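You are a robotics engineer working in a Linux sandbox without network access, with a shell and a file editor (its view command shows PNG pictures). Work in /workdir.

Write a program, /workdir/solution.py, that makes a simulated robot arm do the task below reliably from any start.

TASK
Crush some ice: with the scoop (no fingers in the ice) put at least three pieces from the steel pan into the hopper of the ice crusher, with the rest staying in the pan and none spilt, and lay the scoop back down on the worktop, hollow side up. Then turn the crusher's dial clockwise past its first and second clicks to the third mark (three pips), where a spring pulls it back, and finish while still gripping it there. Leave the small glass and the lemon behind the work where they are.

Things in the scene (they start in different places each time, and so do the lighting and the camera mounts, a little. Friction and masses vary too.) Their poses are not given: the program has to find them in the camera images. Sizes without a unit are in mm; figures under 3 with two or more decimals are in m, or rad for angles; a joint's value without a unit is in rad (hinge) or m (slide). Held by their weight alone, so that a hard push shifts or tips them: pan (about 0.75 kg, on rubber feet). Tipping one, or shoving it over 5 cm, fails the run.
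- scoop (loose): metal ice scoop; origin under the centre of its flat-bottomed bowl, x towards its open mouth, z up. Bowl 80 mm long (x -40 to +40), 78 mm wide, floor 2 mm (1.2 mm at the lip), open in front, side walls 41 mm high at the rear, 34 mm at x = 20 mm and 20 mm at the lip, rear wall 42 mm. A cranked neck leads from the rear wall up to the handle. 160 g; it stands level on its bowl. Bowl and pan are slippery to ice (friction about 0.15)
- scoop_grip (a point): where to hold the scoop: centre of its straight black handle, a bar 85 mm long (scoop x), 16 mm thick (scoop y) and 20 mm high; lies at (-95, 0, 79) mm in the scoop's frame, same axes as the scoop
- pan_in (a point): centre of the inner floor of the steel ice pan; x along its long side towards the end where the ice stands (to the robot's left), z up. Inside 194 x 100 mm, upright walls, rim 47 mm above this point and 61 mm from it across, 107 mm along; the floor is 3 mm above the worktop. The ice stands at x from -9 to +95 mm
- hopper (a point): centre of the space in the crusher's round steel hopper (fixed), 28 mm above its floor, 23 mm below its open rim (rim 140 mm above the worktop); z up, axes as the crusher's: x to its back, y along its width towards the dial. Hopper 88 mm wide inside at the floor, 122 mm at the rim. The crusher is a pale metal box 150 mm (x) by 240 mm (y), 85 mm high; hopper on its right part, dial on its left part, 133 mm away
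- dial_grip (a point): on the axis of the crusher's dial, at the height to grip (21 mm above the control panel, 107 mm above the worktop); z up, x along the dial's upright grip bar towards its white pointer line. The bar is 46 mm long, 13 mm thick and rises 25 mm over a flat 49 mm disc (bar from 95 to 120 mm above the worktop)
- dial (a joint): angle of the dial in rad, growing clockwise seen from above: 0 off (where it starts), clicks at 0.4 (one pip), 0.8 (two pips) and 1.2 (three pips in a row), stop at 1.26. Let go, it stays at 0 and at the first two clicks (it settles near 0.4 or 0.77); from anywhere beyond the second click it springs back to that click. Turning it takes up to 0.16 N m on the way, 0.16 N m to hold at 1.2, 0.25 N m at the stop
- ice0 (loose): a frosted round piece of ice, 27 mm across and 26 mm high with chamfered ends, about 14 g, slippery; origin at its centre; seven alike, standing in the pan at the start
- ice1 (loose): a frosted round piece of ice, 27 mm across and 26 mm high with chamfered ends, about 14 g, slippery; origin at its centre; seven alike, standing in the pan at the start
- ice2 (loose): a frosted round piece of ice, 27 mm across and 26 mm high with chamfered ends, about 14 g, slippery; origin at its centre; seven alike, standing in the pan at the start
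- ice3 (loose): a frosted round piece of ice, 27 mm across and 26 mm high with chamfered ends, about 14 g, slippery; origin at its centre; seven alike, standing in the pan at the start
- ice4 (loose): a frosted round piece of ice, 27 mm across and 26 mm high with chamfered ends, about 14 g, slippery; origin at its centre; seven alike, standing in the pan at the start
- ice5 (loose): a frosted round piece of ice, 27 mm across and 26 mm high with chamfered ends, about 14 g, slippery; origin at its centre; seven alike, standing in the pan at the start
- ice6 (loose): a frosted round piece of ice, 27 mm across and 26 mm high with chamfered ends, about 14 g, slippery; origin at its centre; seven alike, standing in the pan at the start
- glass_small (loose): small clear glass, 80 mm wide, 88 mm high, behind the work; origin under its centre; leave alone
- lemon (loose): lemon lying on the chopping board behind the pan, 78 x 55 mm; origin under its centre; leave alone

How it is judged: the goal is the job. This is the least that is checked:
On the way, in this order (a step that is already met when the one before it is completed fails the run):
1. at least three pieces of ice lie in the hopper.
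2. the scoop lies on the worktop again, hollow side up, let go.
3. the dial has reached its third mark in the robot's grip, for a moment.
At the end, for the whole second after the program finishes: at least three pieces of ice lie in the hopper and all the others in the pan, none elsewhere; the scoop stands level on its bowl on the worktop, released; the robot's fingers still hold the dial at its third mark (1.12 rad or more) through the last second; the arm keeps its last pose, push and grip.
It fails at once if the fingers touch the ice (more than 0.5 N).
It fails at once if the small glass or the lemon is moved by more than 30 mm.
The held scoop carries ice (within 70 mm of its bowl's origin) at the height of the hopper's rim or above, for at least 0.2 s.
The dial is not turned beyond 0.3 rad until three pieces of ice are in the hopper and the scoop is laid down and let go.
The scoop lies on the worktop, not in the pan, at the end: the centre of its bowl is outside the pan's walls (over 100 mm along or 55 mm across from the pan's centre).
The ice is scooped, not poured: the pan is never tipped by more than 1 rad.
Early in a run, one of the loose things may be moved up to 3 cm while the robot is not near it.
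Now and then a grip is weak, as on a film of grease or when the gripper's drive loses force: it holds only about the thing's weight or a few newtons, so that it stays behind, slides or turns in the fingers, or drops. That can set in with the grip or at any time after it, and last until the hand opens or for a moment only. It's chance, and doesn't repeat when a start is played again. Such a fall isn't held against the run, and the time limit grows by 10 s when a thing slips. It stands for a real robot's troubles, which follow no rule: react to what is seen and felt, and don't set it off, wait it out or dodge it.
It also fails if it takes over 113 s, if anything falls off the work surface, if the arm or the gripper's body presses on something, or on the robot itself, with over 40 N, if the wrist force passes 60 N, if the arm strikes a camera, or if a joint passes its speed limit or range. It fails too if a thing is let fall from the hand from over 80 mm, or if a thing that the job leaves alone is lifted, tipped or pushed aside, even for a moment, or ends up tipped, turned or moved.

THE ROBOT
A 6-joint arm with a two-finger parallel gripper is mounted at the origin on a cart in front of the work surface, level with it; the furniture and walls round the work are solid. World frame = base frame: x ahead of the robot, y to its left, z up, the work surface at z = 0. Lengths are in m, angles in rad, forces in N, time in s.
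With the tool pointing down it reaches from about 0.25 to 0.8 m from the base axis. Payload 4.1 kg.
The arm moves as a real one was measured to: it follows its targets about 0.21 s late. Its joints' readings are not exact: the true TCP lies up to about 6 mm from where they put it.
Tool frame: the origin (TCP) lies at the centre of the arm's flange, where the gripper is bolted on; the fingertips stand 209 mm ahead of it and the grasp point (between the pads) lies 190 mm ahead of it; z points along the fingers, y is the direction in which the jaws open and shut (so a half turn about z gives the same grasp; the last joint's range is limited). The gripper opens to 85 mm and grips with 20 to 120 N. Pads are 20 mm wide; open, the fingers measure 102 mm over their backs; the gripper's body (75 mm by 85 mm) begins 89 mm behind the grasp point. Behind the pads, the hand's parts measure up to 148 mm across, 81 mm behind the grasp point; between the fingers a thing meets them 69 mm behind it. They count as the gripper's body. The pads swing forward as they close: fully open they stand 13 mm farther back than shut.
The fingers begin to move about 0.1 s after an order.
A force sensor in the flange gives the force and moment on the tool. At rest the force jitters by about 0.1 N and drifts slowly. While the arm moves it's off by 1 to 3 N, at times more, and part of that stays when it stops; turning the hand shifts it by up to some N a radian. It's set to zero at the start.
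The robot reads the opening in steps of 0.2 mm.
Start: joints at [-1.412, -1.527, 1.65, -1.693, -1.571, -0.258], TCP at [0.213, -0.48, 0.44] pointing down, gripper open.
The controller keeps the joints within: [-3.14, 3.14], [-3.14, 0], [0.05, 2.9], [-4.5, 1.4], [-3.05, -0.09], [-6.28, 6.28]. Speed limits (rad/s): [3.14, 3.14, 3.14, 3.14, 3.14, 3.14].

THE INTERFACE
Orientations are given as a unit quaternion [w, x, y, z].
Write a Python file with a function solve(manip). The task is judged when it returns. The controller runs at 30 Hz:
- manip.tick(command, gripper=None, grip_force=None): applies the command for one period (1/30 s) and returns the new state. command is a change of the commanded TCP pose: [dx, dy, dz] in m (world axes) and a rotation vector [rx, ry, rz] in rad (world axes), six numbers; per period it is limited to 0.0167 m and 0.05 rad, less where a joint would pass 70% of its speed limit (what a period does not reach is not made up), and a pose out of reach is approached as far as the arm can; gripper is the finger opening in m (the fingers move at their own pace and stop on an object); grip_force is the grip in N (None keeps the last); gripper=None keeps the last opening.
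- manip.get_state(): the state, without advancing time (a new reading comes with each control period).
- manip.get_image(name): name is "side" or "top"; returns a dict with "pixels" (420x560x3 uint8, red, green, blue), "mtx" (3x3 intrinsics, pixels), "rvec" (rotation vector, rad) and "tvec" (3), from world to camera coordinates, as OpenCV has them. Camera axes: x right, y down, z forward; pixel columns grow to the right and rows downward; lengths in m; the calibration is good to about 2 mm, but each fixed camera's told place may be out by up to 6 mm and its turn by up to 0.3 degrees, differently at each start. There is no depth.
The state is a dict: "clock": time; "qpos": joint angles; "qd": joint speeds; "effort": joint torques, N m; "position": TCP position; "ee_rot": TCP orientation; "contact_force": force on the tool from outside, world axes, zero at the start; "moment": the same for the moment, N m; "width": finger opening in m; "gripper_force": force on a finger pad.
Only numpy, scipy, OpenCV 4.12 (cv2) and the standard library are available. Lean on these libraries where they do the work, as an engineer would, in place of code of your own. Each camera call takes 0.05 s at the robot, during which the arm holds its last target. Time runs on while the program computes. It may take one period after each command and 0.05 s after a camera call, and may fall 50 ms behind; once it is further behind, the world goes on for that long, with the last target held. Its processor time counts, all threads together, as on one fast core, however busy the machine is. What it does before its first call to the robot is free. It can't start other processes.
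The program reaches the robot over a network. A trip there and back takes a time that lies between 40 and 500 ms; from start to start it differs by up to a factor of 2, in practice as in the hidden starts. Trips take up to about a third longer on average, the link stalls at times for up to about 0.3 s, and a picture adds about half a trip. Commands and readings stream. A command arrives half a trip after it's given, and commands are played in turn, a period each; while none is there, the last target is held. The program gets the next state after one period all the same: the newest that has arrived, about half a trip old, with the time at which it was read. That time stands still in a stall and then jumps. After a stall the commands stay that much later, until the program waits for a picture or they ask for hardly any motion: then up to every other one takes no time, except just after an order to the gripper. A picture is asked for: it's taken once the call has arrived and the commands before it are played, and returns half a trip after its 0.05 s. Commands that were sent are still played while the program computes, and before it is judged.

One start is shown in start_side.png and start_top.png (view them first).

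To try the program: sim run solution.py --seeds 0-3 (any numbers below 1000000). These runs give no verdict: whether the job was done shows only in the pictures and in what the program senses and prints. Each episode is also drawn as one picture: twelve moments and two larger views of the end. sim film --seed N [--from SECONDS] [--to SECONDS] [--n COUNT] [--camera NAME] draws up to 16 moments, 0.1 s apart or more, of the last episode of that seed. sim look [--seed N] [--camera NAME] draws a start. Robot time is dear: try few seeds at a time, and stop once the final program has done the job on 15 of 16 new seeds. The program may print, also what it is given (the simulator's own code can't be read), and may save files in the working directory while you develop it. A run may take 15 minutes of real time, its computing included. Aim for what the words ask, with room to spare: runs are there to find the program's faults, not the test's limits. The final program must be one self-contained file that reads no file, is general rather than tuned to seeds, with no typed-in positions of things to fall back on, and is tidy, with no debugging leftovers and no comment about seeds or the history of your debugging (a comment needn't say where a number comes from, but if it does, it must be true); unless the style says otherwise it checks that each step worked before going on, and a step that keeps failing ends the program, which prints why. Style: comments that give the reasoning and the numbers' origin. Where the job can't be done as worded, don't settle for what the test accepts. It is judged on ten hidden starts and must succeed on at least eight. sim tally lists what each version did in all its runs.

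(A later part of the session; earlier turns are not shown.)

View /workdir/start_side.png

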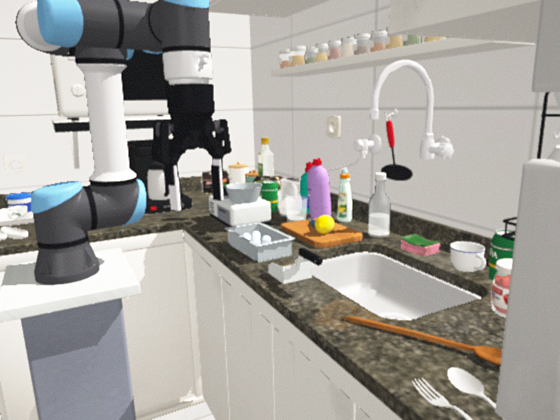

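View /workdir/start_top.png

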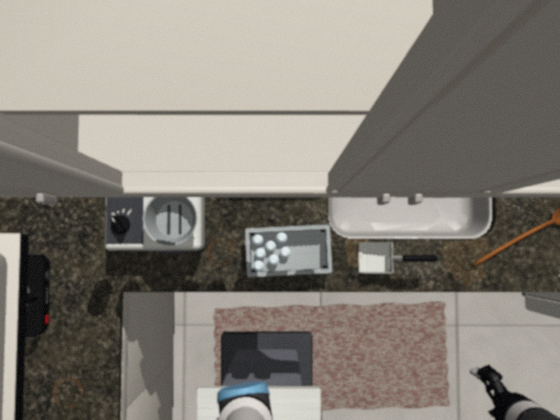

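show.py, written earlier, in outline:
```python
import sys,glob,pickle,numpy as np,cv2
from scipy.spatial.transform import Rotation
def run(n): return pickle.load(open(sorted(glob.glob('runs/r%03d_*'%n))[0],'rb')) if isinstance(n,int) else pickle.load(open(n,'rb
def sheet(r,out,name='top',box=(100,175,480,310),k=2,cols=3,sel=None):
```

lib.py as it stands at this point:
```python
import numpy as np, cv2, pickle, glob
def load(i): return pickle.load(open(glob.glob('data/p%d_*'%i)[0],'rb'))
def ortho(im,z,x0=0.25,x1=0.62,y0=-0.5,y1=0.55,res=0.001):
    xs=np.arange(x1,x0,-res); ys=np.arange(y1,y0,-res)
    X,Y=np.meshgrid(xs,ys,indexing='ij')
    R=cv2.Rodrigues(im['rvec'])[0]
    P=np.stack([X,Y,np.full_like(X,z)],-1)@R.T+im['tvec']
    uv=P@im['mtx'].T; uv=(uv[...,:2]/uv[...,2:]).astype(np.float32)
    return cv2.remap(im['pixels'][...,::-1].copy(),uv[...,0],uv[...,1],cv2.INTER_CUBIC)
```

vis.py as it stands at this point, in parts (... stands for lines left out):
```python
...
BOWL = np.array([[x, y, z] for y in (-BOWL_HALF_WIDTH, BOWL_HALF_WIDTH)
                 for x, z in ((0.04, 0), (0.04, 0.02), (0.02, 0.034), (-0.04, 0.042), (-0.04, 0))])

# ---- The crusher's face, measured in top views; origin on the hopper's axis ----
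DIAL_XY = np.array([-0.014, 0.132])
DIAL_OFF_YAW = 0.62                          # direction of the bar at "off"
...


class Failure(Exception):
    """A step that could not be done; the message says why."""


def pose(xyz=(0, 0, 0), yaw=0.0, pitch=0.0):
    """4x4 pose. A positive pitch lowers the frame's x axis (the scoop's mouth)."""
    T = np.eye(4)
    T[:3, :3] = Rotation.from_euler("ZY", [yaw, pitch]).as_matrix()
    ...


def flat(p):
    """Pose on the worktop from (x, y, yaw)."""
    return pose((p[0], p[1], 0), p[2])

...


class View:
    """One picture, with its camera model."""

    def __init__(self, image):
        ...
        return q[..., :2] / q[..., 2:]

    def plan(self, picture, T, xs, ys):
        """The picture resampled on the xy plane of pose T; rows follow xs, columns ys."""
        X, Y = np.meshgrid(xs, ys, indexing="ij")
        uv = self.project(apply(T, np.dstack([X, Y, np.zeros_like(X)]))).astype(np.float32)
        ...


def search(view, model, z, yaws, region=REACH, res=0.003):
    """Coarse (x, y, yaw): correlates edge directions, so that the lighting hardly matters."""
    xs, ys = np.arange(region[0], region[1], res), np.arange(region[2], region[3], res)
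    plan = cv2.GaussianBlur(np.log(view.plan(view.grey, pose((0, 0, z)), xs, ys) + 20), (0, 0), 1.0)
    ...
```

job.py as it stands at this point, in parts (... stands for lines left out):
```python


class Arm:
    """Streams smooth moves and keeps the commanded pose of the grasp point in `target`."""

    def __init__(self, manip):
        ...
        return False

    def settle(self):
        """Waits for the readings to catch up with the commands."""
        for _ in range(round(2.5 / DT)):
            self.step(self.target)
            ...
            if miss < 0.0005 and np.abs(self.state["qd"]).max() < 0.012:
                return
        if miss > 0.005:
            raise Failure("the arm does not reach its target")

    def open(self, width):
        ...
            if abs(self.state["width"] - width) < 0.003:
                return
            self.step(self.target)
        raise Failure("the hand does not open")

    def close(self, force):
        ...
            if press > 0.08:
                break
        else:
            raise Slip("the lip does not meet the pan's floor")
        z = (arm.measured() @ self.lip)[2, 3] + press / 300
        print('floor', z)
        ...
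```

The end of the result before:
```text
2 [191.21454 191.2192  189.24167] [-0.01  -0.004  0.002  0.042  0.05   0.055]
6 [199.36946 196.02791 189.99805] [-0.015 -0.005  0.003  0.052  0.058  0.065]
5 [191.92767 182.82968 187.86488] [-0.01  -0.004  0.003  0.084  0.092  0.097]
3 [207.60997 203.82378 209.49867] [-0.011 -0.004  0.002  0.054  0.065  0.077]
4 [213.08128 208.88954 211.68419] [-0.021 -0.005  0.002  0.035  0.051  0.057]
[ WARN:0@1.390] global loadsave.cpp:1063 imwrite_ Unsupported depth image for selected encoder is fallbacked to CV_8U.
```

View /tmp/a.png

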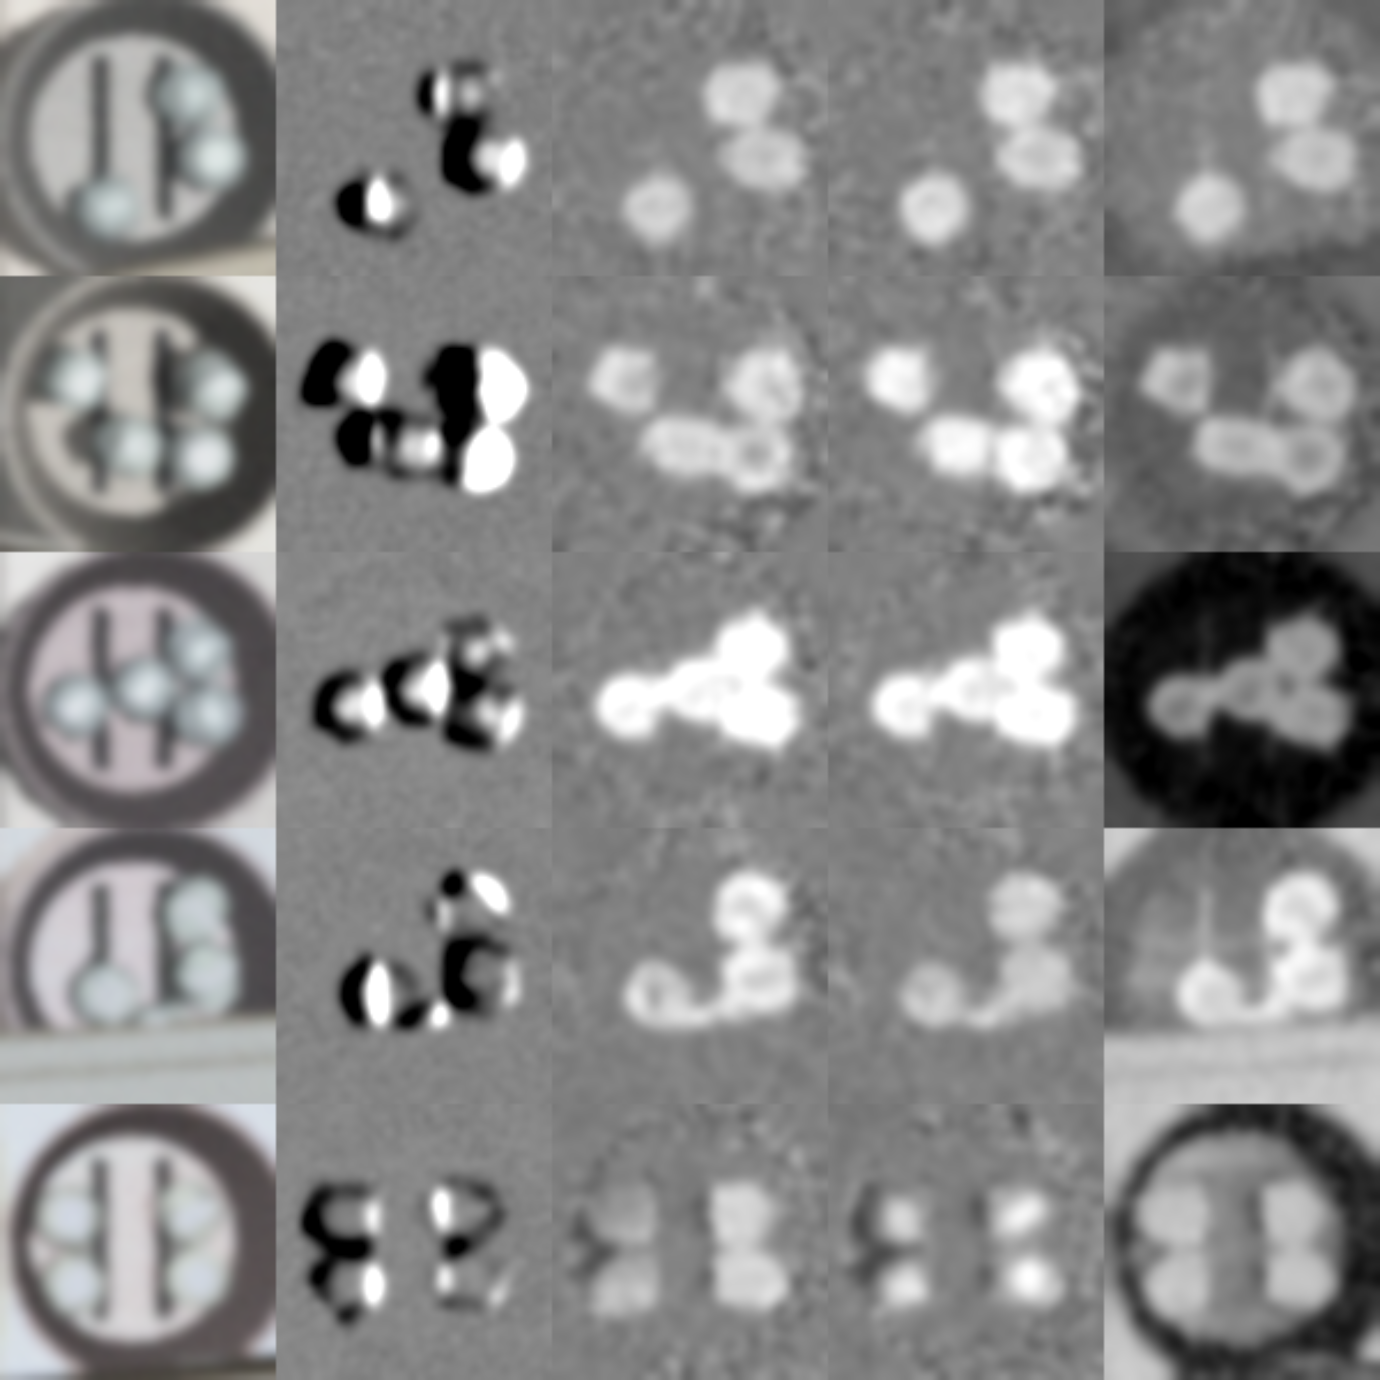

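```bash
cd /workdir; cat > solution.py <<'E'
"""Scoop ice from the pan into the crusher, lay the scoop down, and hold the dial at its third mark.

Everything is located by fitting edge models to the top camera's pictures. Heights and contacts
come from the flange moment. Units are m, rad, N and s.
"""
from collections import deque

import cv2
import numpy as np
from scipy.ndimage import map_coordinates, shift
from scipy.optimize import least_squares
from scipy.spatial.transform import Rotation

# ---- From the task description ----
PAN_FLOOR, PAN_RIM = 0.003, 0.050            # heights above the worktop
PAN_IN = np.array([0.097, 0.050])            # half sizes inside
PAN_OUT = np.array([0.107, 0.061])           # half sizes over the rim
HOPPER_FLOOR, HOPPER_RIM = 0.089, 0.140
PANEL_Z, DISC_Z = 0.086, 0.095               # the control panel and the top of the dial's disc
LIP = np.array([0.040, 0.0, 0.0])            # LIP, GRIP and the bowl's corners are in the scoop's frame
GRIP = np.array([-0.095, 0.0, 0.079])
BOWL = np.array([[x, y, z] for y in (-0.039, 0.039)
                 for x, z in ((0.04, 0), (0.04, 0.02), (0.02, 0.034), (-0.04, 0.042), (-0.04, 0))])
PIECES, PIECES_WANTED = 7, 3
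SECOND_CLICK, THIRD_MARK = 0.77, 1.2
GRASP_DEPTH, TIP = 0.190, 0.019              # flange to grasp point, grasp point to fingertips
DT = 1 / 30

# ---- The crusher's face, measured in top views; origin on the hopper's axis ----
DIAL_XY = np.array([-0.014, 0.132])
PANEL_X, PANEL_Y = 0.0575, (0.0775, 0.168)
SLOT_X, SLOT_Y, SLOT_HALF_WIDTH = 0.033, 0.014, 0.003
DIAL_OFF_YAW = 0.62                          # direction of the bar at "off", measured by feeling for the stops

# Where things are searched for: the worktop within the arm's reach (x from, x to, y from, y to).
REACH = (0.30, 0.72, -0.65, 0.60)


class Failure(Exception):
    """A step that could not be done; the message says why."""


class Slip(Exception):
    """The thing in the hand is not where it was gripped; the message says how that showed."""


# ======================================== Geometry ========================================

def pose(xyz=(0, 0, 0), yaw=0.0, pitch=0.0):
    """4x4 pose. A positive pitch lowers the frame's x axis (the scoop's mouth)."""
    T = np.eye(4)
    T[:3, :3] = Rotation.from_euler("ZY", [yaw, pitch]).as_matrix()
    T[:3, 3] = xyz
    return T


def flat(p):
    """Pose on the worktop from (x, y, yaw)."""
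    return pose((p[0], p[1], 0), p[2])


def up(height):
    return pose((0, 0, height))


def apply(T, points):
    return np.asarray(points, float) @ T[:3, :3].T + T[:3, 3]


def yaw_of(T):
    return np.arctan2(T[1, 0], T[0, 0])


def pitch_of(T):
    return -np.arcsin(T[2, 0])


def unit(v):
    return v / (np.linalg.norm(v, axis=-1, keepdims=True) + 1e-9)


inv = np.linalg.inv


# ========================================= Vision =========================================

def sample(picture, uv):
    uv = uv.astype(np.float32)
    return cv2.remap(picture, uv[..., 0], uv[..., 1], cv2.INTER_LINEAR, borderMode=cv2.BORDER_REPLICATE)


class View:
    """One picture, with its camera model."""

    def __init__(self, image):
        self.rgb = image["pixels"].astype(np.float32)
        self.grey = cv2.GaussianBlur(self.rgb.mean(axis=2), (0, 0), 0.5)
        self.light = np.log(self.grey + 15)              # differences of this are contrasts
        slope = np.dstack(np.gradient(cv2.GaussianBlur(self.grey, (0, 0), 0.7))[::-1])
        self.direction = slope / (np.linalg.norm(slope, axis=2, keepdims=True) + 5)
        self.K = np.asarray(image["mtx"])
        self.R = cv2.Rodrigues(np.asarray(image["rvec"], float))[0]
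        self.t = np.asarray(image["tvec"], float).ravel()

    def eye(self):
        return -self.R.T @ self.t

    def project(self, points):
        q = (points @ self.R.T + self.t) @ self.K.T
        return q[..., :2] / q[..., 2:]

    def plan(self, picture, T, xs, ys):
        """The picture resampled on the xy plane of pose T; rows follow xs, columns ys."""
        X, Y = np.meshgrid(xs, ys, indexing="ij")
        return sample(picture, self.project(apply(T, np.dstack([X, Y, np.zeros_like(X)]))))


# ---- Things standing on the worktop ----
# A model is an array of short 3D edges (n, 2, 3), each with the brighter side on its left from above.

def edges(corners, closed=False, step=0.005):
    corners = np.asarray(corners, float)
    if closed:
        corners = np.vstack([corners, corners[:1]])
    parts = []
    for a, b in zip(corners[:-1], corners[1:]):
        line = np.linspace(a, b, max(1, round(np.linalg.norm(b - a) / step)) + 1)
        parts.append(np.stack([line[:-1], line[1:]], axis=1))
    return np.concatenate(parts)


def ring(centre, radius, z, bright=True):
    a = np.linspace(0, 2 * np.pi if bright else -2 * np.pi, round(radius * 1200), endpoint=False)
    return edges(np.c_[centre[0] + radius * np.cos(a), centre[1] + radius * np.sin(a), np.full(len(a), z)], True)


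def dark_bar(x0, x1, y, half_width, z):
    return np.concatenate([edges([(x0, y + half_width, z), (x1, y + half_width, z)]),
                           edges([(x1, y - half_width, z), (x0, y - half_width, z)])])


PAN_MODEL = edges([(*(PAN_OUT * s), PAN_RIM) for s in ((1, 1), (-1, 1), (-1, -1), (1, -1))], closed=True)
CRUSHER_MODEL = np.concatenate([
    edges([(PANEL_X, PANEL_Y[1], PANEL_Z), (PANEL_X, PANEL_Y[0], PANEL_Z),
           (-PANEL_X, PANEL_Y[0], PANEL_Z), (-PANEL_X, PANEL_Y[1], PANEL_Z)]),
    edges([(-0.075, 0.160, 0.08), (-0.075, -0.050, 0.08)]),              # the box's front edge
    dark_bar(-SLOT_X, SLOT_X, SLOT_Y, SLOT_HALF_WIDTH, HOPPER_FLOOR),
    dark_bar(-SLOT_X, SLOT_X, -SLOT_Y, SLOT_HALF_WIDTH, HOPPER_FLOOR),
    ring((0, 0), 0.045, HOPPER_FLOOR),
    ring(DIAL_XY, 0.0245, DISC_Z, bright=False)])


def scoop_model(view, T, rear=False):
    """The handle, and the bowl's outline: the hull of its corners as seen at pose T.

    The rear edge is for the coarse search only, as the wall's top and foot are easily confused."""
    hull = cv2.convexHull(view.project(apply(T, BOWL)).astype(np.float32), clockwise=True, returnPoints=False)
    model = edges(BOWL[hull.ravel()], closed=True)
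    if not rear:
        model = model[model[..., 0].max(axis=1) > -0.035]
    return np.concatenate([model, dark_bar(-0.130, -0.058, 0, 0.008, 0.084)])


def search(view, model, z, yaws, region=REACH, res=0.003):
    """Coarse (x, y, yaw): correlates edge directions, so that the lighting hardly matters."""
    xs, ys = np.arange(region[0], region[1], res), np.arange(region[2], region[3], res)
    g = np.dstack(np.gradient(cv2.GaussianBlur(view.plan(view.light, up(z), xs, ys), (0, 0), 1.0)))
    g /= np.linalg.norm(g, axis=2, keepdims=True) + 0.08
    best = (-np.inf, None)
    for yaw in yaws:
        e = apply(pose(yaw=yaw), model)[..., :2]
        along = e[:, 1] - e[:, 0]
        cell = np.round(e.mean(axis=1) / res).astype(int)
        low = np.minimum(cell.min(axis=0), 0)
        kernel = np.zeros((*(np.maximum(cell.max(axis=0), 0) - low + 1), 2), np.float32)
        np.add.at(kernel, tuple((cell - low).T), np.c_[-along[:, 1], along[:, 0]])
        score = sum(cv2.filter2D(g[..., k], -1, kernel[..., k], anchor=(-int(low[1]), -int(low[0])),
                                 borderType=cv2.BORDER_CONSTANT) for k in (0, 1))
        i, j = np.unravel_index(score.argmax(), score.shape)
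        if score[i, j] > best[0]:
            best = (score[i, j], np.array([xs[i], ys[j], yaw]))
    return best[1]


def refine(view, model, to_pose, p, reaches=(3.0, 2.0, 1.5)):
    """Pulls the model onto edges within `reaches` pixels. Returns p and the share of edges that fit."""
    for reach in reaches:
        uv = view.project(apply(to_pose(p), model))
        mid, normal = uv.mean(axis=1), unit(uv[:, 1] - uv[:, 0])[:, ::-1] * (1, -1)
        s = np.arange(-reach - 0.5, reach + 0.51, 0.125)
        at = mid[:, None] + s[None, :, None] * normal[:, None]
        profile = map_coordinates(view.grey, [at[..., 1], at[..., 0]], order=1, mode="nearest")
        slope = profile[:, 8:] - profile[:, :-8]                 # grey levels per pixel
        peak = slope.max(axis=1)
        crest = np.maximum(slope - 0.6 * peak[:, None], 0) + 1e-9
        found = mid + normal * (crest @ s[4:-4] / crest.sum(axis=1))[:, None]
        weight = np.clip((peak - 3) / 12, 0, 1)                  # the pixel noise is about 2.5 levels

        def miss(q):
            return ((view.project(apply(to_pose(q), model.mean(axis=1))) - found) * normal).sum(axis=1)

        p = least_squares(lambda q: weight * miss(q), p, loss="cauchy", f_scale=0.4, max_nfev=12, x_scale="jac").x
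    return p, np.mean((weight > 0.2) & (np.abs(miss(p)) < 0.8))


def found(name, fit, least):
    """The fitted pose, if enough of the model fits (the wall cabinet or the hand may hide part)."""
    p, share = fit
    if share < least:
        raise Failure(f"cannot make out the {name}: {share:.0%} of its outline fits")
    return flat(p)


def find_pan(view):
    """The pan's x axis points to the robot's left, where the ice is."""
    p = search(view, PAN_MODEL, PAN_RIM, np.pi / 2 + np.arange(-0.48, 0.49, 0.06))
    return found("pan", refine(view, PAN_MODEL, flat, p), 0.4)


def find_crusher(view):
    p = search(view, CRUSHER_MODEL, PANEL_Z, np.arange(-0.45, 0.46, 0.05))
    return found("crusher", refine(view, CRUSHER_MODEL, flat, p), 0.4)


def find_scoop(view, near=None):
    """The scoop standing on the worktop, its mouth to the robot's left; within 20 cm of `near` if given."""
    region = REACH if near is None else np.repeat(near[:2, 3], 2) + (-0.12, 0.12, -0.20, 0.12)
    model = scoop_model(view, flat((*view.eye()[:2], 0)), rear=True)
    p = search(view, model, 0.02, np.pi / 2 + np.arange(-0.8, 0.81, 0.08), region)
    p, _ = refine(view, scoop_model(view, flat(p)), flat, p, (5.0, 3.0))
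    return found("scoop", refine(view, scoop_model(view, flat(p)), flat, p), 0.3)


# ---- The scoop in any attitude: in the hand, or after a fall ----

BOWL_WIRE = np.concatenate([edges(BOWL[:5], True, 0.012), edges(BOWL[5:], True, 0.012)]
                           + [edges(BOWL[[k, k + 5]], step=0.008) for k in (0, 3, 4)])


def scoop_poses(p):
    """Poses from rows of (x, y, z of the handle's centre, yaw, pitch, roll)."""
    T = np.tile(np.eye(4), (len(p), 1, 1))
    T[:, :3, :3] = Rotation.from_euler("ZYX", p[:, 3:]).as_matrix()
    T[:, :3, 3] = p[:, :3] - T[:, :3, :3] @ GRIP
    return T


def scoop_score(view, poses):
    """How well each pose explains the picture: a black handle of the right size and a pale, edged bowl."""
    def seen(points):
        return view.project(points @ poses[:, :3, :3].transpose(0, 2, 1) + poses[:, None, :3, 3])

    def light(uv):
        return sample(view.light, uv)

    axis = seen(GRIP + np.outer(np.linspace(-0.037, 0.037, 8), (1, 0, 0)))
    pixels_per_m = view.K[0, 0] / (poses[:, :3, 3] @ view.R.T + view.t)[:, 2, None, None]
    along = unit(axis[:, -1:] - axis[:, :1]) * pixels_per_m
    across = along[..., ::-1] * (1, -1)
    core = np.max([light(axis + k * across) for k in (-0.004, 0, 0.004)], axis=0)
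    flanks = np.minimum(light(axis + 0.014 * across), light(axis - 0.014 * across)) - core
    ends = light(axis[:, [0, -1]] + along * np.array([[-0.013], [0.013]])) - core[:, [0, -1]]
    black = np.clip(np.log(40 + 15) - core, -0.3, 0.3)           # the handle is darker than grey level 40
    handle = (np.clip(flanks, -0.2, 0.5) + black).mean(axis=1) + 0.4 * np.clip(ends, 0, 0.5).mean(axis=1)

    a, b = seen(BOWL_WIRE[:, 0]), seen(BOWL_WIRE[:, 1])
    g, t = sample(view.direction, (a + b) / 2), unit(b - a)
    edged = np.abs(g[..., 0] * t[..., 1] - g[..., 1] * t[..., 0]) - np.abs((g * t).sum(axis=-1))
    pale = np.clip(light(seen(0.6 * BOWL)) - np.log(85 + 15), -0.5, 0)   # the bowl is lighter than level 85
    return handle + edged.mean(axis=1) + pale.mean(axis=1)


def polish(score, p, spread):
    """Maximises a score of rows of parameters by sampling ever more closely round the best so far."""
    rng = np.random.default_rng(0)
    for scale in np.geomspace(1, 0.12, 7):
        trials = np.vstack([p, p + scale * np.array(spread) * rng.standard_normal((250, len(p)))])
        scores = score(trials)
        p = trials[scores.argmax()]
    return p, scores.max()


def camera_mismatch(side, scoop):
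    """The change to the side camera's tvec that makes it agree with the top camera about `scoop`."""
    def score(p):
        poses = np.tile(scoop, (len(p), 1, 1))
        poses[:, :3, 3] += p @ side.R[:2]
        return scoop_score(side, poses)

    return np.r_[polish(score, np.zeros(2), (0.009, 0.009))[0], 0]


def dark_bars(top, count=6, res=0.003):
    """The places most like the handle, as (point at the handle's usual height, direction)."""
    xs, ys = np.arange(*REACH[:2], res), np.arange(*REACH[2:], res)
    plan = top.plan(top.light, up(GRIP[2]), xs, ys)
    u, v = np.mgrid[-14:15, -14:15] * res
    yaws, maps = np.arange(0, np.pi, np.pi / 24), []
    for yaw in yaws:
        along, across = u * np.cos(yaw) + v * np.sin(yaw), v * np.cos(yaw) - u * np.sin(yaw)
        strips = [(np.abs(along) < 0.032) & (np.abs(across - k) < 0.004) for k in (0, -0.015, 0.015)]
        core, left, right = (cv2.filter2D(plan, -1, strip / strip.sum()) for strip in strips)
        maps.append(np.minimum(np.minimum(left, right) - core, 0.6) - core)
    best, bars = np.max(maps, axis=0), []
    best[np.max(np.array(maps) + plan, axis=0) < 0.15] = -np.inf       # dark all round: a shadow or the arm
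    for _ in range(count):
        i, j = np.unravel_index(best.argmax(), best.shape)
        bars.append((np.array([xs[i], ys[j], GRIP[2]]), yaws[np.argmax([m[i, j] for m in maps])]))
        best[max(i - 8, 0):i + 9, max(j - 8, 0):j + 9] = -np.inf
    return bars


def find_fallen_scoop(top, side):
    """Pose of a scoop lying anyhow, hollow side more or less up."""
    def score(p):
        poses = scoop_poses(p)
        return scoop_score(top, poses) + scoop_score(side, poses)

    # The top view fixes the ray on which the handle lies; the side view picks the height on it.
    z, pitch, slide = (g.ravel() for g in np.meshgrid(
        np.arange(0.025, 0.24, 0.009), np.arange(-0.75, 0.91, 0.15), (-0.016, -0.008, 0, 0.008, 0.016)))
    starts = []
    for point, direction in dark_bars(top):
        for yaw in (direction, direction - np.pi):
            ray = point + np.outer(slide, (np.cos(yaw), np.sin(yaw), 0)) - top.eye()
            p = np.c_[top.eye() + ray * ((z - top.eye()[2]) / ray[:, 2])[:, None], yaw + 0 * z, pitch, 0 * z]
            scores = score(p)
            starts += [(scores[k], p[k]) for k in np.argsort(scores)[-2:]]
    starts.sort(key=lambda start: -start[0])
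    p, best = max((polish(score, p, (0.004, 0.005, 0.005, 0.06, 0.08, 0.15)) for _, p in starts[:4]),
                  key=lambda fit: fit[1])
    if best < 1.3:
        raise Failure("cannot find the fallen scoop")
    return scoop_poses(p[None])[0]


def find_held_scoop(views, expected):
    """Pose of the scoop relative to `expected`. Between the pads it can only slide and pitch."""
    def relative(p):
        none = np.zeros(len(p))
        return scoop_poses(np.c_[GRIP[0] + p[:, 0], none, GRIP[2] + p[:, 1], none, p[:, 2], none])

    def score(p):
        slid = (p[:, 0] / 0.04) ** 2 + (p[:, 1] / 0.02) ** 2     # beyond these the pads would lose the handle
        return sum(scoop_score(view, expected @ relative(p)) for view in views) - 0.3 * slid

    grid = np.stack(np.meshgrid(np.arange(-0.03, 0.031, 0.005), (-0.012, -0.006, 0, 0.006),
                                np.arange(-0.6, 1.3, 0.06)), axis=-1).reshape(-1, 3)
    p, _ = polish(score, grid[score(grid).argmax()], (0.003, 0.003, 0.04))
    return relative(p[None])[0]


# ---- Ice ----

def roundness(plan):
    """Near 1 on a piece of ice in a plan of 1 mm cells: all round, its flank is darker than its top,
    or the steel beside it is less blue-green."""
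    light = plan.mean(axis=2)
    tint = cv2.GaussianBlur(plan[..., 1] - plan[..., 0], (0, 0), 1.5)
    votes = []
    for a in np.linspace(0, 2 * np.pi, 16, endpoint=False):
        def at(picture, r):
            return shift(picture, (-r * np.cos(a), -r * np.sin(a)), order=0, mode="nearest")
        darker = at(light, 5) - np.minimum(at(light, 10), at(light, 13))
        votes.append(np.tanh((darker + np.maximum(at(tint, 7) - at(tint, 16), 0)) / 8))
    return cv2.GaussianBlur(np.mean(votes, axis=0) - 0.5 * np.std(votes, axis=0), (0, 0), 1.5)


def ice_plan(view, T, half_sizes):
    xs, ys = (np.arange(-h, h, 0.001) for h in half_sizes)
    return cv2.GaussianBlur(view.plan(view.rgb, T, xs, ys), (0, 0), 1.3), *np.meshgrid(xs, ys, indexing="ij")


def peaks(score, X, Y, least):
    """Places of the pieces; two centres are never much nearer than the 27 mm of a piece."""
    places = []
    while score.max() > least:
        k = np.unravel_index(score.argmax(), score.shape)
        places.append((X[k], Y[k]))
        score = np.where(np.hypot(X - X[k], Y - Y[k]) < 0.0235, 0, score)
    return places


def ice_in_pan(view, pan):
    plan, X, Y = ice_plan(view, pan @ up(0.022), PAN_OUT)
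    inside = (np.abs(X) < PAN_IN[0] - 0.011) & (np.abs(Y) < PAN_IN[1] - 0.011)
    return peaks(roundness(plan) * inside, X, Y, 0.8)


def ice_in_hopper(view, empty_view, crusher):
    """The slots make the bare floor look round in places, so a piece must also be new to the picture."""
    (plan, X, Y), (empty, _, _) = (ice_plan(v, crusher @ up(0.108), (0.062, 0.062)) for v in (view, empty_view))
    change = np.log((plan + 10) / (empty + 10))
    greener = cv2.GaussianBlur(change[..., 1] - change[..., 0], (0, 0), 2) / 0.025
    lighter = change.mean(axis=2) / 0.05
    # A shadow darkens the floor too, so darker counts for less than lighter or greener.
    new = np.max([np.clip(greener, 0, 1), np.clip(lighter, 0, 1), 0.5 * np.clip(-lighter, 0, 1)], axis=0)
    new = cv2.GaussianBlur(new, (0, 0), 4)
    return peaks(roundness(plan) * new * (np.hypot(X, Y) < 0.045), X, Y, 0.6)


# ========================================= Motion =========================================

HAND_MOMENT = 1.72                           # measured: N m of the hand's own weight when it points level
DOWN = np.diag([-1.0, 1.0, -1.0, 1.0])       # hand pointing down, jaws across the x axis


class Arm:
    """Streams smooth moves and keeps the commanded pose of the grasp point in `target`."""

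    def __init__(self, manip):
        self.manip = manip
        self.state = manip.get_state()
        self.target = self.measured()
        self.moments = deque([self.state["moment"]], maxlen=8)
        self.grip = 0.0                      # force of the grip being watched, 0 for none

    def measured(self):
        T = np.eye(4)
        T[:3, :3] = Rotation.from_quat(self.state["ee_rot"], scalar_first=True).as_matrix()
        T[:3, 3] = self.state["position"]
        return T @ up(GRASP_DEPTH)

    def moment(self, readings=3):
        """Mean flange moment less the hand's weight. Over its long lever it is a far steadier
        measure of contact than the force reading: 0.01 N m is about 0.05 N."""
        return np.mean(list(self.moments)[-readings:], axis=0)

    def holds(self):
        return self.state["width"] > 0.004

    def step(self, T, **order):
        """One period. Raises Slip if a watched grip has lost its force or its object."""
        old, new = self.target @ up(-GRASP_DEPTH), T @ up(-GRASP_DEPTH)
        turn = Rotation.from_matrix(new[:3, :3] @ old[:3, :3].T).as_rotvec()
        self.state = self.manip.tick(np.r_[new[:3, 3] - old[:3, 3], turn], **order)
        self.target = T
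        self.moments.append(self.state["moment"] - np.cross(self.measured()[:3, 2], (0, 0, -HAND_MOMENT)))
        if self.grip and not self.holds():
            raise Slip("the hand is empty")
        if self.state["gripper_force"] < 0.5 * self.grip:
            raise Slip("the grip has lost its force")

    def wait(self, seconds):
        for _ in range(round(seconds / DT)):
            self.step(self.target)

    def move(self, goal, frame=np.eye(4), speed=0.3, spin=0.9, guard=None):
        """Takes `frame` (fixed to the hand) straight to `goal`, at no more than `speed` and `spin`.

        With `guard`, a change of the moment by that many N m is a collision and raises Slip."""
        start, before = self.target @ frame, self.moment()
        travel = goal[:3, 3] - start[:3, 3]
        turn = Rotation.from_matrix(goal[:3, :3] @ start[:3, :3].T).as_rotvec()
        length, angle = np.linalg.norm(travel), np.linalg.norm(turn)
        # What the controller clips (over 0.5 m/s at the flange) is lost, so the flange is kept below that.
        flange_path = length + angle * np.linalg.norm(frame[:3, 3] + (0, 0, GRASP_DEPTH))
        n = int(np.ceil(1.5 * max(length / speed, angle / spin, flange_path / 0.48, 0.2) / DT))
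        for k in range(1, n + 1):
            s = (k / n) ** 2 * (3 - 2 * k / n)               # smooth step: its peak rate is 1.5
            T = np.eye(4)
            T[:3, :3] = Rotation.from_rotvec(s * turn).as_matrix() @ start[:3, :3]
            T[:3, 3] = start[:3, 3] + s * travel
            self.step(T @ inv(frame))
            if guard and np.linalg.norm(self.moment() - before) > guard:
                raise Slip("the scoop has met something where it should be clear")

    def rise_to(self, z, speed=0.3):
        if self.target[2, 3] < z:
            self.move(up(z - self.target[2, 3]) @ self.target, speed=speed)

    def settle(self):
        """Waits for the readings to catch up with the commands."""
        for _ in range(round(2.5 / DT)):
            self.step(self.target)
            miss = np.linalg.norm(self.measured()[:3, 3] - self.target[:3, 3])
            if miss < 0.0005 and np.abs(self.state["qd"]).max() < 0.012:
                return
        if miss > 0.005:
            raise Failure("the arm does not reach its target")

    def touch(self, depth, speed):
        """Lowers the held scoop until it touches. Returns the hand's pose at that instant, or None."""
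        side = self.target[:3, 1]
        free = self.moment(8) @ side
        for _ in range(round(depth / speed / DT)):
            self.step(up(-speed * DT) @ self.target)
            press = abs(self.moment(2) @ side - free)
            if press > 0.08:
                return up(press / 300) @ self.measured()     # measured: the grip yields 1 mm per 0.3 N m
        return None

    def open(self, width):
        self.grip = 0.0
        self.step(self.target, gripper=width)
        for _ in range(round(2.5 / DT)):
            if abs(self.state["width"] - width) < 0.003:
                return
            self.step(self.target)
        raise Failure("the hand does not open")

    def close(self, force):
        """Shuts the hand, and from then on watches the grip."""
        self.step(self.target, gripper=0.0, grip_force=force)
        for _ in range(round(2 / DT)):
            if self.state["gripper_force"] > 0.8 * force:
                break
            self.step(self.target)
        self.grip = force
        self.wait(0.2)

    def look(self, name="top"):
        return View(self.manip.get_image(name))


# ========================================= The job ========================================

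LEAN = 0.25                                  # the hand leans back on the handle, out of the top camera's way
HAND_ON_SCOOP = pose(GRIP, pitch=-LEAN) @ DOWN
SCOOP_IN_HAND = inv(HAND_ON_SCOOP)
SCOOP_GRIP_FORCE, DIAL_GRIP_FORCE = 100, 50
HANG = np.linalg.norm(LIP - GRIP)            # how far below the grasp point a turned scoop can reach
STROKE_PITCH = 0.07                          # only the lip is on the floor, and ice does not yet slide off
STROKE_START = 0.008                         # of the lip along the pan: the level scoop then fits inside
CARRY_PITCH = -0.25                          # well past the ice's friction angle of 0.15
CARRY_Z = HOPPER_RIM + 0.035                 # of the lip; the heel hangs 20 mm lower
POUR_X = -0.025                              # of the lip: ice leaves at some 0.3 m/s and lands mid-hopper
TRIES = 4


class Job:
    """`pan`, `crusher` and `scoop` are poses as the top camera sees them; `bias` takes them to the arm's frame."""

    def __init__(self, manip):
        self.arm = Arm(manip)
        self.first_top, self.first_side = self.arm.look(), self.arm.look("side")
        self.crusher = find_crusher(self.first_top)
        self.pan = find_pan(self.first_top)
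        self.first_scoop = self.scoop = find_scoop(self.first_top)
        self.bias = np.eye(4)
        self.rest = None                     # the hand's pose with the scoop standing in its own place
        self.lip = SCOOP_IN_HAND @ pose(LIP)
        self.left = []                       # places of the pieces seen in the pan
        self.in_hopper = 0
        self.rounds = 0
        self.scoop_in_pan = False

    def in_pan(self, x, y, z, yaw=0.0, pitch=STROKE_PITCH):
        return self.bias @ self.pan @ pose((x, y, z), yaw, pitch)

    def both_views(self):
        top, side = self.arm.look(), self.arm.look("side")
        side.t = side.t + camera_mismatch(self.first_side, self.first_scoop)
        return top, side

    def held_scoop(self, *views):
        """How the scoop has moved in the fingers, in its own frame."""
        return find_held_scoop(views, inv(self.bias) @ self.arm.target @ self.lip @ pose(-LIP))

    def check_held(self, view):
        if abs(pitch_of(self.held_scoop(view))) > 0.3:
            # From above, sliding and pitching look much alike: the side camera decides.
            if abs(pitch_of(self.held_scoop(*self.both_views()))) > 0.2:
                raise Slip("the scoop has turned in the fingers")

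    # ---- Taking the scoop ----

    def take_scoop(self):
        """Takes it from the worktop, looking again until the last moment since it may be moved."""
        arm = self.arm
        height = 0.05
        arm.move(up(height) @ self.bias @ self.scoop @ HAND_ON_SCOOP)
        for _ in range(TRIES + 1):
            arm.settle()
            self.scoop = find_scoop(arm.look(), self.scoop)
            grasp = self.bias @ self.scoop @ HAND_ON_SCOOP
            miss = grasp[:3, 3] - arm.target[:3, 3]
            if np.linalg.norm(miss) < 0.006:
                break
            if height and np.linalg.norm(miss[:2]) > 0.01:
                arm.move(up(height) @ grasp)
            arm.move(grasp, speed=0.15)
            height = 0
        else:
            raise Failure("the scoop does not stay where it is seen")
        if self.rest is None:
            self.rest = arm.target
        self.grip_and_lift(0.015)

        # The pads have centred the handle, so where the bowl is now seen shows how far the camera
        # and the arm disagree across it. Along it, the offset is simply part of the grip.
        view = arm.look()
        told = arm.target @ SCOOP_IN_HAND
        start = inv(self.bias) @ told
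        (along, across), share = refine(view, scoop_model(view, start), lambda p: start @ pose((*p, 0)),
                                        np.zeros(2), (7.0, 4.0, 2.0, 1.5))
        if share < 0.3 or abs(along) > 0.012:
            raise Slip("the scoop is not seen where it was gripped")
        self.bias = pose(-told[:3, 1] * across) @ self.bias
        self.lip = SCOOP_IN_HAND @ pose(LIP + (along, 0, 0))
        self.pan = find_pan(view)
        self.left = ice_in_pan(view, self.pan)

    def grip_and_lift(self, height):
        arm = self.arm
        arm.wait(0.2)
        empty = arm.moment(6)
        arm.close(SCOOP_GRIP_FORCE)
        arm.move(up(height) @ arm.target, speed=0.1)
        arm.settle()
        arm.wait(0.1)
        # 160 g some 0.12 m ahead of the flange is 0.19 N m; resting on its lip it is under half of that.
        if (arm.moment(5) - empty) @ arm.target[:3, 1] < 0.11:
            raise Slip("the scoop's weight is not felt")

    # ---- Scooping and pouring ----

    def enter_pan(self):
        """Mouth first behind the rearmost piece, as the level scoop is longer than the free floor."""
        arm = self.arm
        usual = -0.020                                       # the ice starts at -9 mm
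        x = np.clip(min((piece[0] for piece in self.left), default=0) - 0.024, -0.060, usual)
        pitch = np.interp(x, (-0.060, usual), (0.92, 0.6))   # the bowl's floor passes 6 mm over the rear rim
        arm.rise_to(GRIP[2] + PAN_RIM + 0.015)
        arm.move(self.in_pan(x, -0.004, PAN_RIM + 0.022, pitch=pitch), self.lip)
        # The lip stays 11 mm up: the camera's error along the handle tells on the height of a steep scoop.
        arm.move(self.in_pan(x, -0.006, PAN_FLOOR + 0.011, pitch=pitch), self.lip, speed=0.12, guard=0.9)
        if x < usual:
            arm.move(self.in_pan(usual, -0.006, PAN_FLOOR + 0.011, pitch=0.6), self.lip, speed=0.08, guard=0.9)
        arm.move(self.in_pan(STROKE_START, -0.007, PAN_FLOOR + 0.004), self.lip, speed=0.08, spin=0.6, guard=0.9)

    def fill_scoop(self):
        """Drives the lip under the ice, which the pan's end wall holds back; False if the ice stays jammed.

        Pushed straight, the pieces line up along the pan's sides and block the bowl's walls. Swinging
        the mouth from side to side (there is 11 mm of play) steers them into the bowl instead."""
        arm = self.arm
        arm.settle()
        arm.wait(0.2)
        side = self.pan[:3, 1]
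        free = arm.moment(8) @ side
        contact = arm.touch(0.013, 0.004)
        if contact is None:
            raise Slip("the lip does not meet the pan's floor")
        x, _, z = apply(inv(self.in_pan(0, 0, 0, pitch=0)), (contact @ self.lip)[:3, 3])
        arm.move(self.in_pan(x, -0.007, z), self.lip)

        def resistance():
            return (arm.moment() @ side - free) / 0.27       # N; the lip is 0.27 m below the flange

        def put_lip(*where):
            arm.step(self.in_pan(*where) @ inv(self.lip))

        # The pan slides at about 4 N, so the advance stops at 2.5 N, and slows once the pieces are packed.
        for t in np.arange(0, 14, DT):
            x += DT * np.interp(x, (0.028, 0.036), (0.016, 0.009)) * np.clip(1 - resistance() / 2.5, -0.4, 1)
            swing = np.clip(1.3 * np.sin(2 * np.pi * t / 1.6 - 0.55), -1, 1)
            put_lip(x, 0.010 * swing, z, 0.07 * swing)
            if x > 0.062 and abs(swing) == 1:
                x -= self.follow_pan()
                if x > 0.058:                                # two pieces in line would stop the lip at 45 mm
                    break
        else:
            arm.move(self.in_pan(x - 0.005, 0, z + 0.004), self.lip)
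            return False

        # Square to the end wall and close to one side, the lip gets under the second row before
        # the far corner piece stops it, at about 73 mm.
        y = 0.010 * swing
        arm.move(self.in_pan(x, y, z), self.lip, spin=0.2)
        while x < 0.076 and resistance() < 2.5:
            x += 0.007 * DT
            put_lip(x, y, z)

        # Heel down first, then rock back on the heel, so that the ice slides to the rear.
        arm.move(self.in_pan(x - 0.001, 0.9 * y, z + 0.001, pitch=0), self.lip, spin=0.25)
        arm.move(self.in_pan(x - 0.003, 0.6 * y, z + 0.028, pitch=CARRY_PITCH), self.lip, speed=0.06, spin=0.4)
        arm.move(self.in_pan(x - 0.015, 0, PAN_RIM + 0.010, pitch=CARRY_PITCH), self.lip, speed=0.15)
        self.check_held(self.settled_view())
        return True

    def settled_view(self):
        self.arm.settle()
        return self.arm.look()

    def follow_pan(self):
        """Corrects the pan's pose for how far it has been pushed along, from the end the hand leaves in view."""
        pan = self.pan
        (pushed,), share = refine(self.arm.look(), PAN_MODEL[PAN_MODEL[:, 0, 0] > 0.02],
                                  lambda p: pan @ pose((p[0], 0, 0)), np.zeros(1), (6.0, 3.0, 1.5))
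        if share < 0.4:
            return 0.0
        self.pan = pan @ pose((pushed, 0, 0))
        return pushed

    def pour(self):
        arm = self.arm
        hopper = pose((self.bias @ self.crusher)[:3, 3], np.pi / 2)
        arm.move(up(CARRY_Z - (arm.target @ self.lip)[2, 3]) @ arm.target, speed=0.25)
        arm.move(hopper @ pose((POUR_X, 0, CARRY_Z), pitch=CARRY_PITCH), self.lip, speed=0.25)
        arm.move(hopper @ pose((POUR_X, 0, HOPPER_RIM + 0.012), pitch=0.08), self.lip, spin=0.6)
        # Slowly through the friction angle, so that the pieces leave slowly.
        arm.move(hopper @ pose((POUR_X, 0, HOPPER_RIM + 0.005), pitch=0.5), self.lip, spin=0.35)
        arm.wait(0.3)
        arm.move(hopper @ pose((-0.06, 0, HOPPER_RIM + 0.025), pitch=0.1), self.lip)
        arm.move(self.in_pan(-0.02, 0, PAN_RIM + 0.05, pitch=0), self.lip)

    def count_ice(self, view):
        """The wall cabinet can hide up to half the hopper, so what has left the pan counts as well."""
        self.pan = find_pan(view)
        self.left = ice_in_pan(view, self.pan)
        seen = len(ice_in_hopper(view, self.first_top, self.crusher))
        self.in_hopper = max(seen, min(PIECES - len(self.left), seen + 2) if seen else 0)
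        print(f"{seen} pieces seen in the hopper, {len(self.left)} in the pan")

    def transfer_ice(self):
        """With the scoop in the hand: scoops until the hopper has enough, and ends above the scoop's place."""
        arm = self.arm
        while self.in_hopper < PIECES_WANTED:
            if self.rounds == TRIES:
                raise Failure(f"only {self.in_hopper} pieces are in the hopper after {TRIES} scoops")
            if not self.scoop_in_pan:
                self.enter_pan()
            self.scoop_in_pan = False
            filled = self.fill_scoop()
            self.rounds += 1
            if filled:
                self.pour()
            else:
                # Mouth down, so that no piece rides out of the pan.
                arm.move(self.in_pan(0.03, 0, PAN_FLOOR + 0.008, pitch=0.45), self.lip, speed=0.08, spin=0.5)
                arm.move(self.in_pan(0.0, 0, PAN_RIM + 0.020, pitch=0.45), self.lip, speed=0.1)
            arm.move(up(0.075) @ self.rest)
            view = self.settled_view()
            self.count_ice(view)
            self.check_held(view)

    def lay_down(self):
        arm = self.arm
        arm.move(up(0.010) @ self.rest, speed=0.15, guard=0.9)
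        arm.move(up(0.0015) @ self.rest, speed=0.03)
        arm.settle()
        self.let_go()
        self.scoop = find_scoop(self.settled_view(), self.scoop)
        if np.linalg.norm((self.bias @ self.scoop @ HAND_ON_SCOOP - self.rest)[:3, 3]) > 0.025:
            raise Slip("the scoop does not stand where it was put")

    def let_go(self):
        """Opens the hand and lifts it clear of the scoop, the hopper and the dial."""
        self.arm.open(0.085)
        self.arm.rise_to(max(self.arm.target[2, 3] + 0.04, GRIP[2] + HOPPER_RIM))

    # ---- After a slip ----

    def recover(self):
        """Gets the scoop to stand level again, on the worktop or on the pan's floor, with the hand clear."""
        arm = self.arm
        for _ in range(TRIES):
            try:
                arm.grip = 0.0
                arm.settle()
                # Low down, the scoop is on the worktop or the pan's floor already, or just over it.
                if arm.holds() and arm.state["width"] < 0.03 and arm.target[2, 3] > GRIP[2] + 0.03:
                    self.bring_back()
                self.let_go()
                arm.move(up(0.16) @ self.rest)
                arm.settle()
                top, side = self.both_views()
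                self.count_ice(top)
                scoop = find_fallen_scoop(top, side)
                level = scoop[2, 2] > np.cos(0.2) and scoop[2, 3] < 0.013
                self.scoop_in_pan = level and self.in_hopper < PIECES_WANTED and np.all(
                    np.abs(apply(inv(self.pan), scoop[:3, 3])[:2]) < PAN_IN) and scoop[:3, 0] @ self.pan[:3, 0] > 0.9
                near_its_place = np.linalg.norm((scoop @ HAND_ON_SCOOP - self.rest)[:2, 3]) < 0.05
                if self.scoop_in_pan or level and near_its_place and scoop[1, 0] > 0.8:
                    yaw = yaw_of(scoop)
                    self.scoop = flat((*(apply(scoop, GRIP) - apply(pose(yaw=yaw), GRIP))[:2], yaw))
                    return
                self.pick_up(scoop)
            except Slip as slip:
                print(f"slip: {slip}")
        raise Failure("cannot get the scoop to stand level again")

    def pick_up(self, scoop):
        """Grips a scoop that lies askew, by its handle, with the jaws level."""
        arm = self.arm
        yaw = yaw_of(scoop)
        if abs(np.arctan2(scoop[2, 1], scoop[2, 2])) > 0.8:
            raise Failure("the scoop has fallen on its side")
        # The hand stays within 0.6 rad of upright and the fingertips 10 mm over the worktop.
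        point = np.maximum(apply(self.bias @ scoop, GRIP) + (0, 0, 0.003), (-np.inf, -np.inf, TIP + 0.010))
        grasp = pose(point, yaw, np.clip(pitch_of(scoop) - LEAN, -0.6, 0.6)) @ DOWN
        above = grasp @ up(-0.06)
        arm.move(up(max(0, 0.24 - above[2, 3])) @ above)
        arm.open(0.060)
        arm.move(above)
        arm.move(grasp, speed=0.08)
        arm.settle()
        arm.close(SCOOP_GRIP_FORCE)
        self.lip = SCOOP_IN_HAND @ pose(LIP)
        arm.move(up(0.04) @ arm.target, speed=0.1)

    def bring_back(self):
        """Sets a scoop that sits anyhow in the fingers down in its place."""
        arm = self.arm
        arm.grip = 1.0                                       # a weak grip will do; an empty hand will not
        by_crusher = np.linalg.norm((arm.target - self.crusher)[:2, 3]) < 0.22
        arm.rise_to((HOPPER_RIM if by_crusher else PAN_RIM) + HANG + 0.015, speed=0.2)
        arm.move(up(arm.target[2, 3] - self.rest[2, 3]) @ self.rest, speed=0.25)
        arm.move(up(HANG + 0.025 - self.rest[2, 3]) @ self.rest)
        arm.settle()
        lip = self.lip @ pose(-LIP) @ self.held_scoop(*self.both_views()) @ pose(LIP)
        place = self.rest @ self.lip

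        # Turning the hand levels a raised mouth and a slightly lowered one. What is left over is
        # taken out on the worktop: the scoop pivots on its lip and turns in a light grip.
        hanging = pitch_of(arm.target @ lip)
        pitch = hanging if hanging > 0.4 else 0.03
        arm.move(up(0.014) @ place @ pose(pitch=pitch), lip, speed=0.15, spin=0.6)
        arm.settle()
        arm.wait(0.2)
        contact = arm.touch(0.030, 0.010)
        if contact is None:
            return
        arm.move(contact)
        if hanging > 0.4:
            arm.step(arm.target, grip_force=20)
            pivot, hand = arm.target @ lip, arm.target.copy()
            reach = inv(lip)[:3, 3]
            for turned in np.linspace(0, pitch, round(pitch / 0.4 / DT)):
                hand[:3, 3] = apply(pivot @ pose(pitch=-turned), reach)
                arm.step(hand.copy())
        arm.settle()

    def retake_in_pan(self):
        """Grips the scoop where it stands in the pan, leaving any ice in it, ready for another stroke."""
        arm = self.arm
        grasp = self.bias @ up(PAN_FLOOR) @ self.scoop @ HAND_ON_SCOOP
        arm.move(up(0.05) @ grasp)
        arm.move(grasp, speed=0.15)
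        arm.settle()
        self.lip = SCOOP_IN_HAND @ pose(LIP)
        self.grip_and_lift(0.005)
        x = apply(inv(self.pan) @ self.scoop, LIP)[0]
        arm.move(self.in_pan(np.clip(x - 0.008, STROKE_START, 0.05), -0.007, PAN_FLOOR + 0.005), self.lip, speed=0.05)

    def deliver_ice(self):
        """Ends with enough ice in the hopper and the scoop standing on the worktop, let go."""
        for _ in range(TRIES):
            try:
                if self.scoop_in_pan:
                    self.retake_in_pan()
                else:
                    self.take_scoop()
                self.transfer_ice()
                self.lay_down()
                return
            except Slip as slip:
                print(f"slip: {slip}")
            self.recover()
            if self.in_hopper >= PIECES_WANTED:
                return
        raise Failure("the scoop keeps slipping")

    # ---- The dial ----

    def turn_dial(self):
        arm = self.arm
        # The fingertips stay 8 mm over the disc, more than the arm's 6 mm of error.
        off = self.bias @ self.crusher @ pose((*DIAL_XY, DISC_Z + 0.008 + TIP), DIAL_OFF_YAW) @ DOWN
        centre = off[:3, 3].copy()

        def hand(angle):
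            T = pose(yaw=-angle) @ off
            T[:3, 3] = centre
            return T

        def comply(angle, **order):
            """One period in which the hand gives way sideways, since the dial's axis is known only to a cm.

            Force and position are read together, so adding the yield to the position read (not to the
            target) points at the unloaded place however late the reading is. Returns the dial's torque."""
            M = arm.moment() - free
            force = np.array([-M[1], M[0]]) / 0.2            # the pads meet the bar 0.2 m from the flange
            centre[:2] += 0.2 * (arm.measured()[:2, 3] + force / 16000 - centre[:2])     # about 16 N per mm
            arm.step(hand(angle), **order)
            return M[2]

        start = 0.02                                         # just off the lower stop
        arm.move(up(0.08) @ hand(start))
        for _ in range(TRIES):
            arm.move(hand(start), speed=0.12)
            arm.settle()
            arm.wait(0.2)
            free = arm.moment(8)
            angle = start
            try:
                # Slowly and lightly at first: one finger meets the bar before the other.
                for width in np.linspace(0.050, 0.010, 50):
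                    comply(angle, gripper=width, grip_force=20)
                for _ in range(round(2 / DT)):
                    comply(angle, gripper=0.0, grip_force=DIAL_GRIP_FORCE)
                    if arm.state["gripper_force"] > 0.8 * DIAL_GRIP_FORCE:
                        break
                arm.grip = DIAL_GRIP_FORCE
                for s in np.linspace(0, 1, round(4.5 / DT)):
                    angle = start + (THIRD_MARK + 0.01 - start) * s * s * (3 - 2 * s)    # the pads yield 0.01
                    comply(angle)
                torque = np.mean([comply(angle) for _ in range(round(1.2 / DT))][-8:])
                # The spring pulls back with 0.16 N m, and pads that lie flat on the bar are under 13 mm apart.
                if torque < 0.06 or arm.state["width"] > 0.013:
                    raise Slip("the dial has not come round with the hand")
                print(f"holding the dial at its third mark against {torque:.2f} N m")
                return
            except Slip as slip:
                print(f"slip: {slip}")
            # Let go, the dial falls to a click; closing the pads turns it to the hand's angle again.
            arm.open(0.070)
            start = min(angle, SECOND_CLICK)
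        raise Failure("cannot keep hold of the dial")


def solve(manip):
    try:
        job = Job(manip)
        job.deliver_ice()
        job.turn_dial()
    except Failure as failure:
        print(f"stopped: {failure}")
E
cat > to.py <<'E'
from show import *; from lib import load; import time
from solution import *
import solution as S
for i in range(6):
    d=load(i);top=View(d['top'][0]);side=View(d['side'][0]);sc=find_scoop(top);t=time.time()
    mm=camera_mismatch(side,sc);side.t=side.t+mm
    T=find_fallen_scoop(top,side);E=inv(sc)@T
    print(i,mm.round(4),(apply(E,GRIP)-GRIP).round(4),Rotation.from_matrix(E[:3,:3]).as_euler('ZYX').round(2),scoop_score(top,T[None]).round(2),scoop_score(side,T[None]).round(2),round(time.time()-t,2))
for n in (2,1,6,5,3,4):
    r=run(n);tops=[i for i in r['ims'] if i['name']=='top'];v0=View(tops[0]);cr=find_crusher(v0)
    out=[]
    for im in tops[-4:-1] if n<3 else tops[-3:]:
        v=View(im);t=time.time();out.append((len(ice_in_hopper(v,v0,cr)),len(ice_in_pan(v,find_pan(v0)))))
    print(n,len(ice_in_pan(v0,find_pan(v0))),out,round(time.time()-t,2))
    if n==1: continue
    for im in tops:
        s=im['state']
        if s['width']>.02: continue
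        T=np.eye(4);T[:3,:3]=Rotation.from_quat(s['ee_rot'],scalar_first=True).as_matrix();T[:3,3]=s['position']
        t=time.time();E=find_held_scoop([View(im)],T@up(.19)@SCOOP_IN_HAND)
        print('   held',round(s['clock'],1),(apply(E,GRIP)-GRIP).round(3),round(pitch_of(E),2),round(time.time()-t,2))
E
OMP_NUM_THREADS=1 python3 to.py
```

```text
Traceback (most recent call last):
  File "/workdir/to.py", line 7, in <module>
    T=find_fallen_scoop(top,side);E=inv(sc)@T
  File "/workdir/solution.py", line 333, in find_fallen_scoop
    raise Failure("cannot find the fallen scoop")
solution.Failure: cannot find the fallen scoop
```

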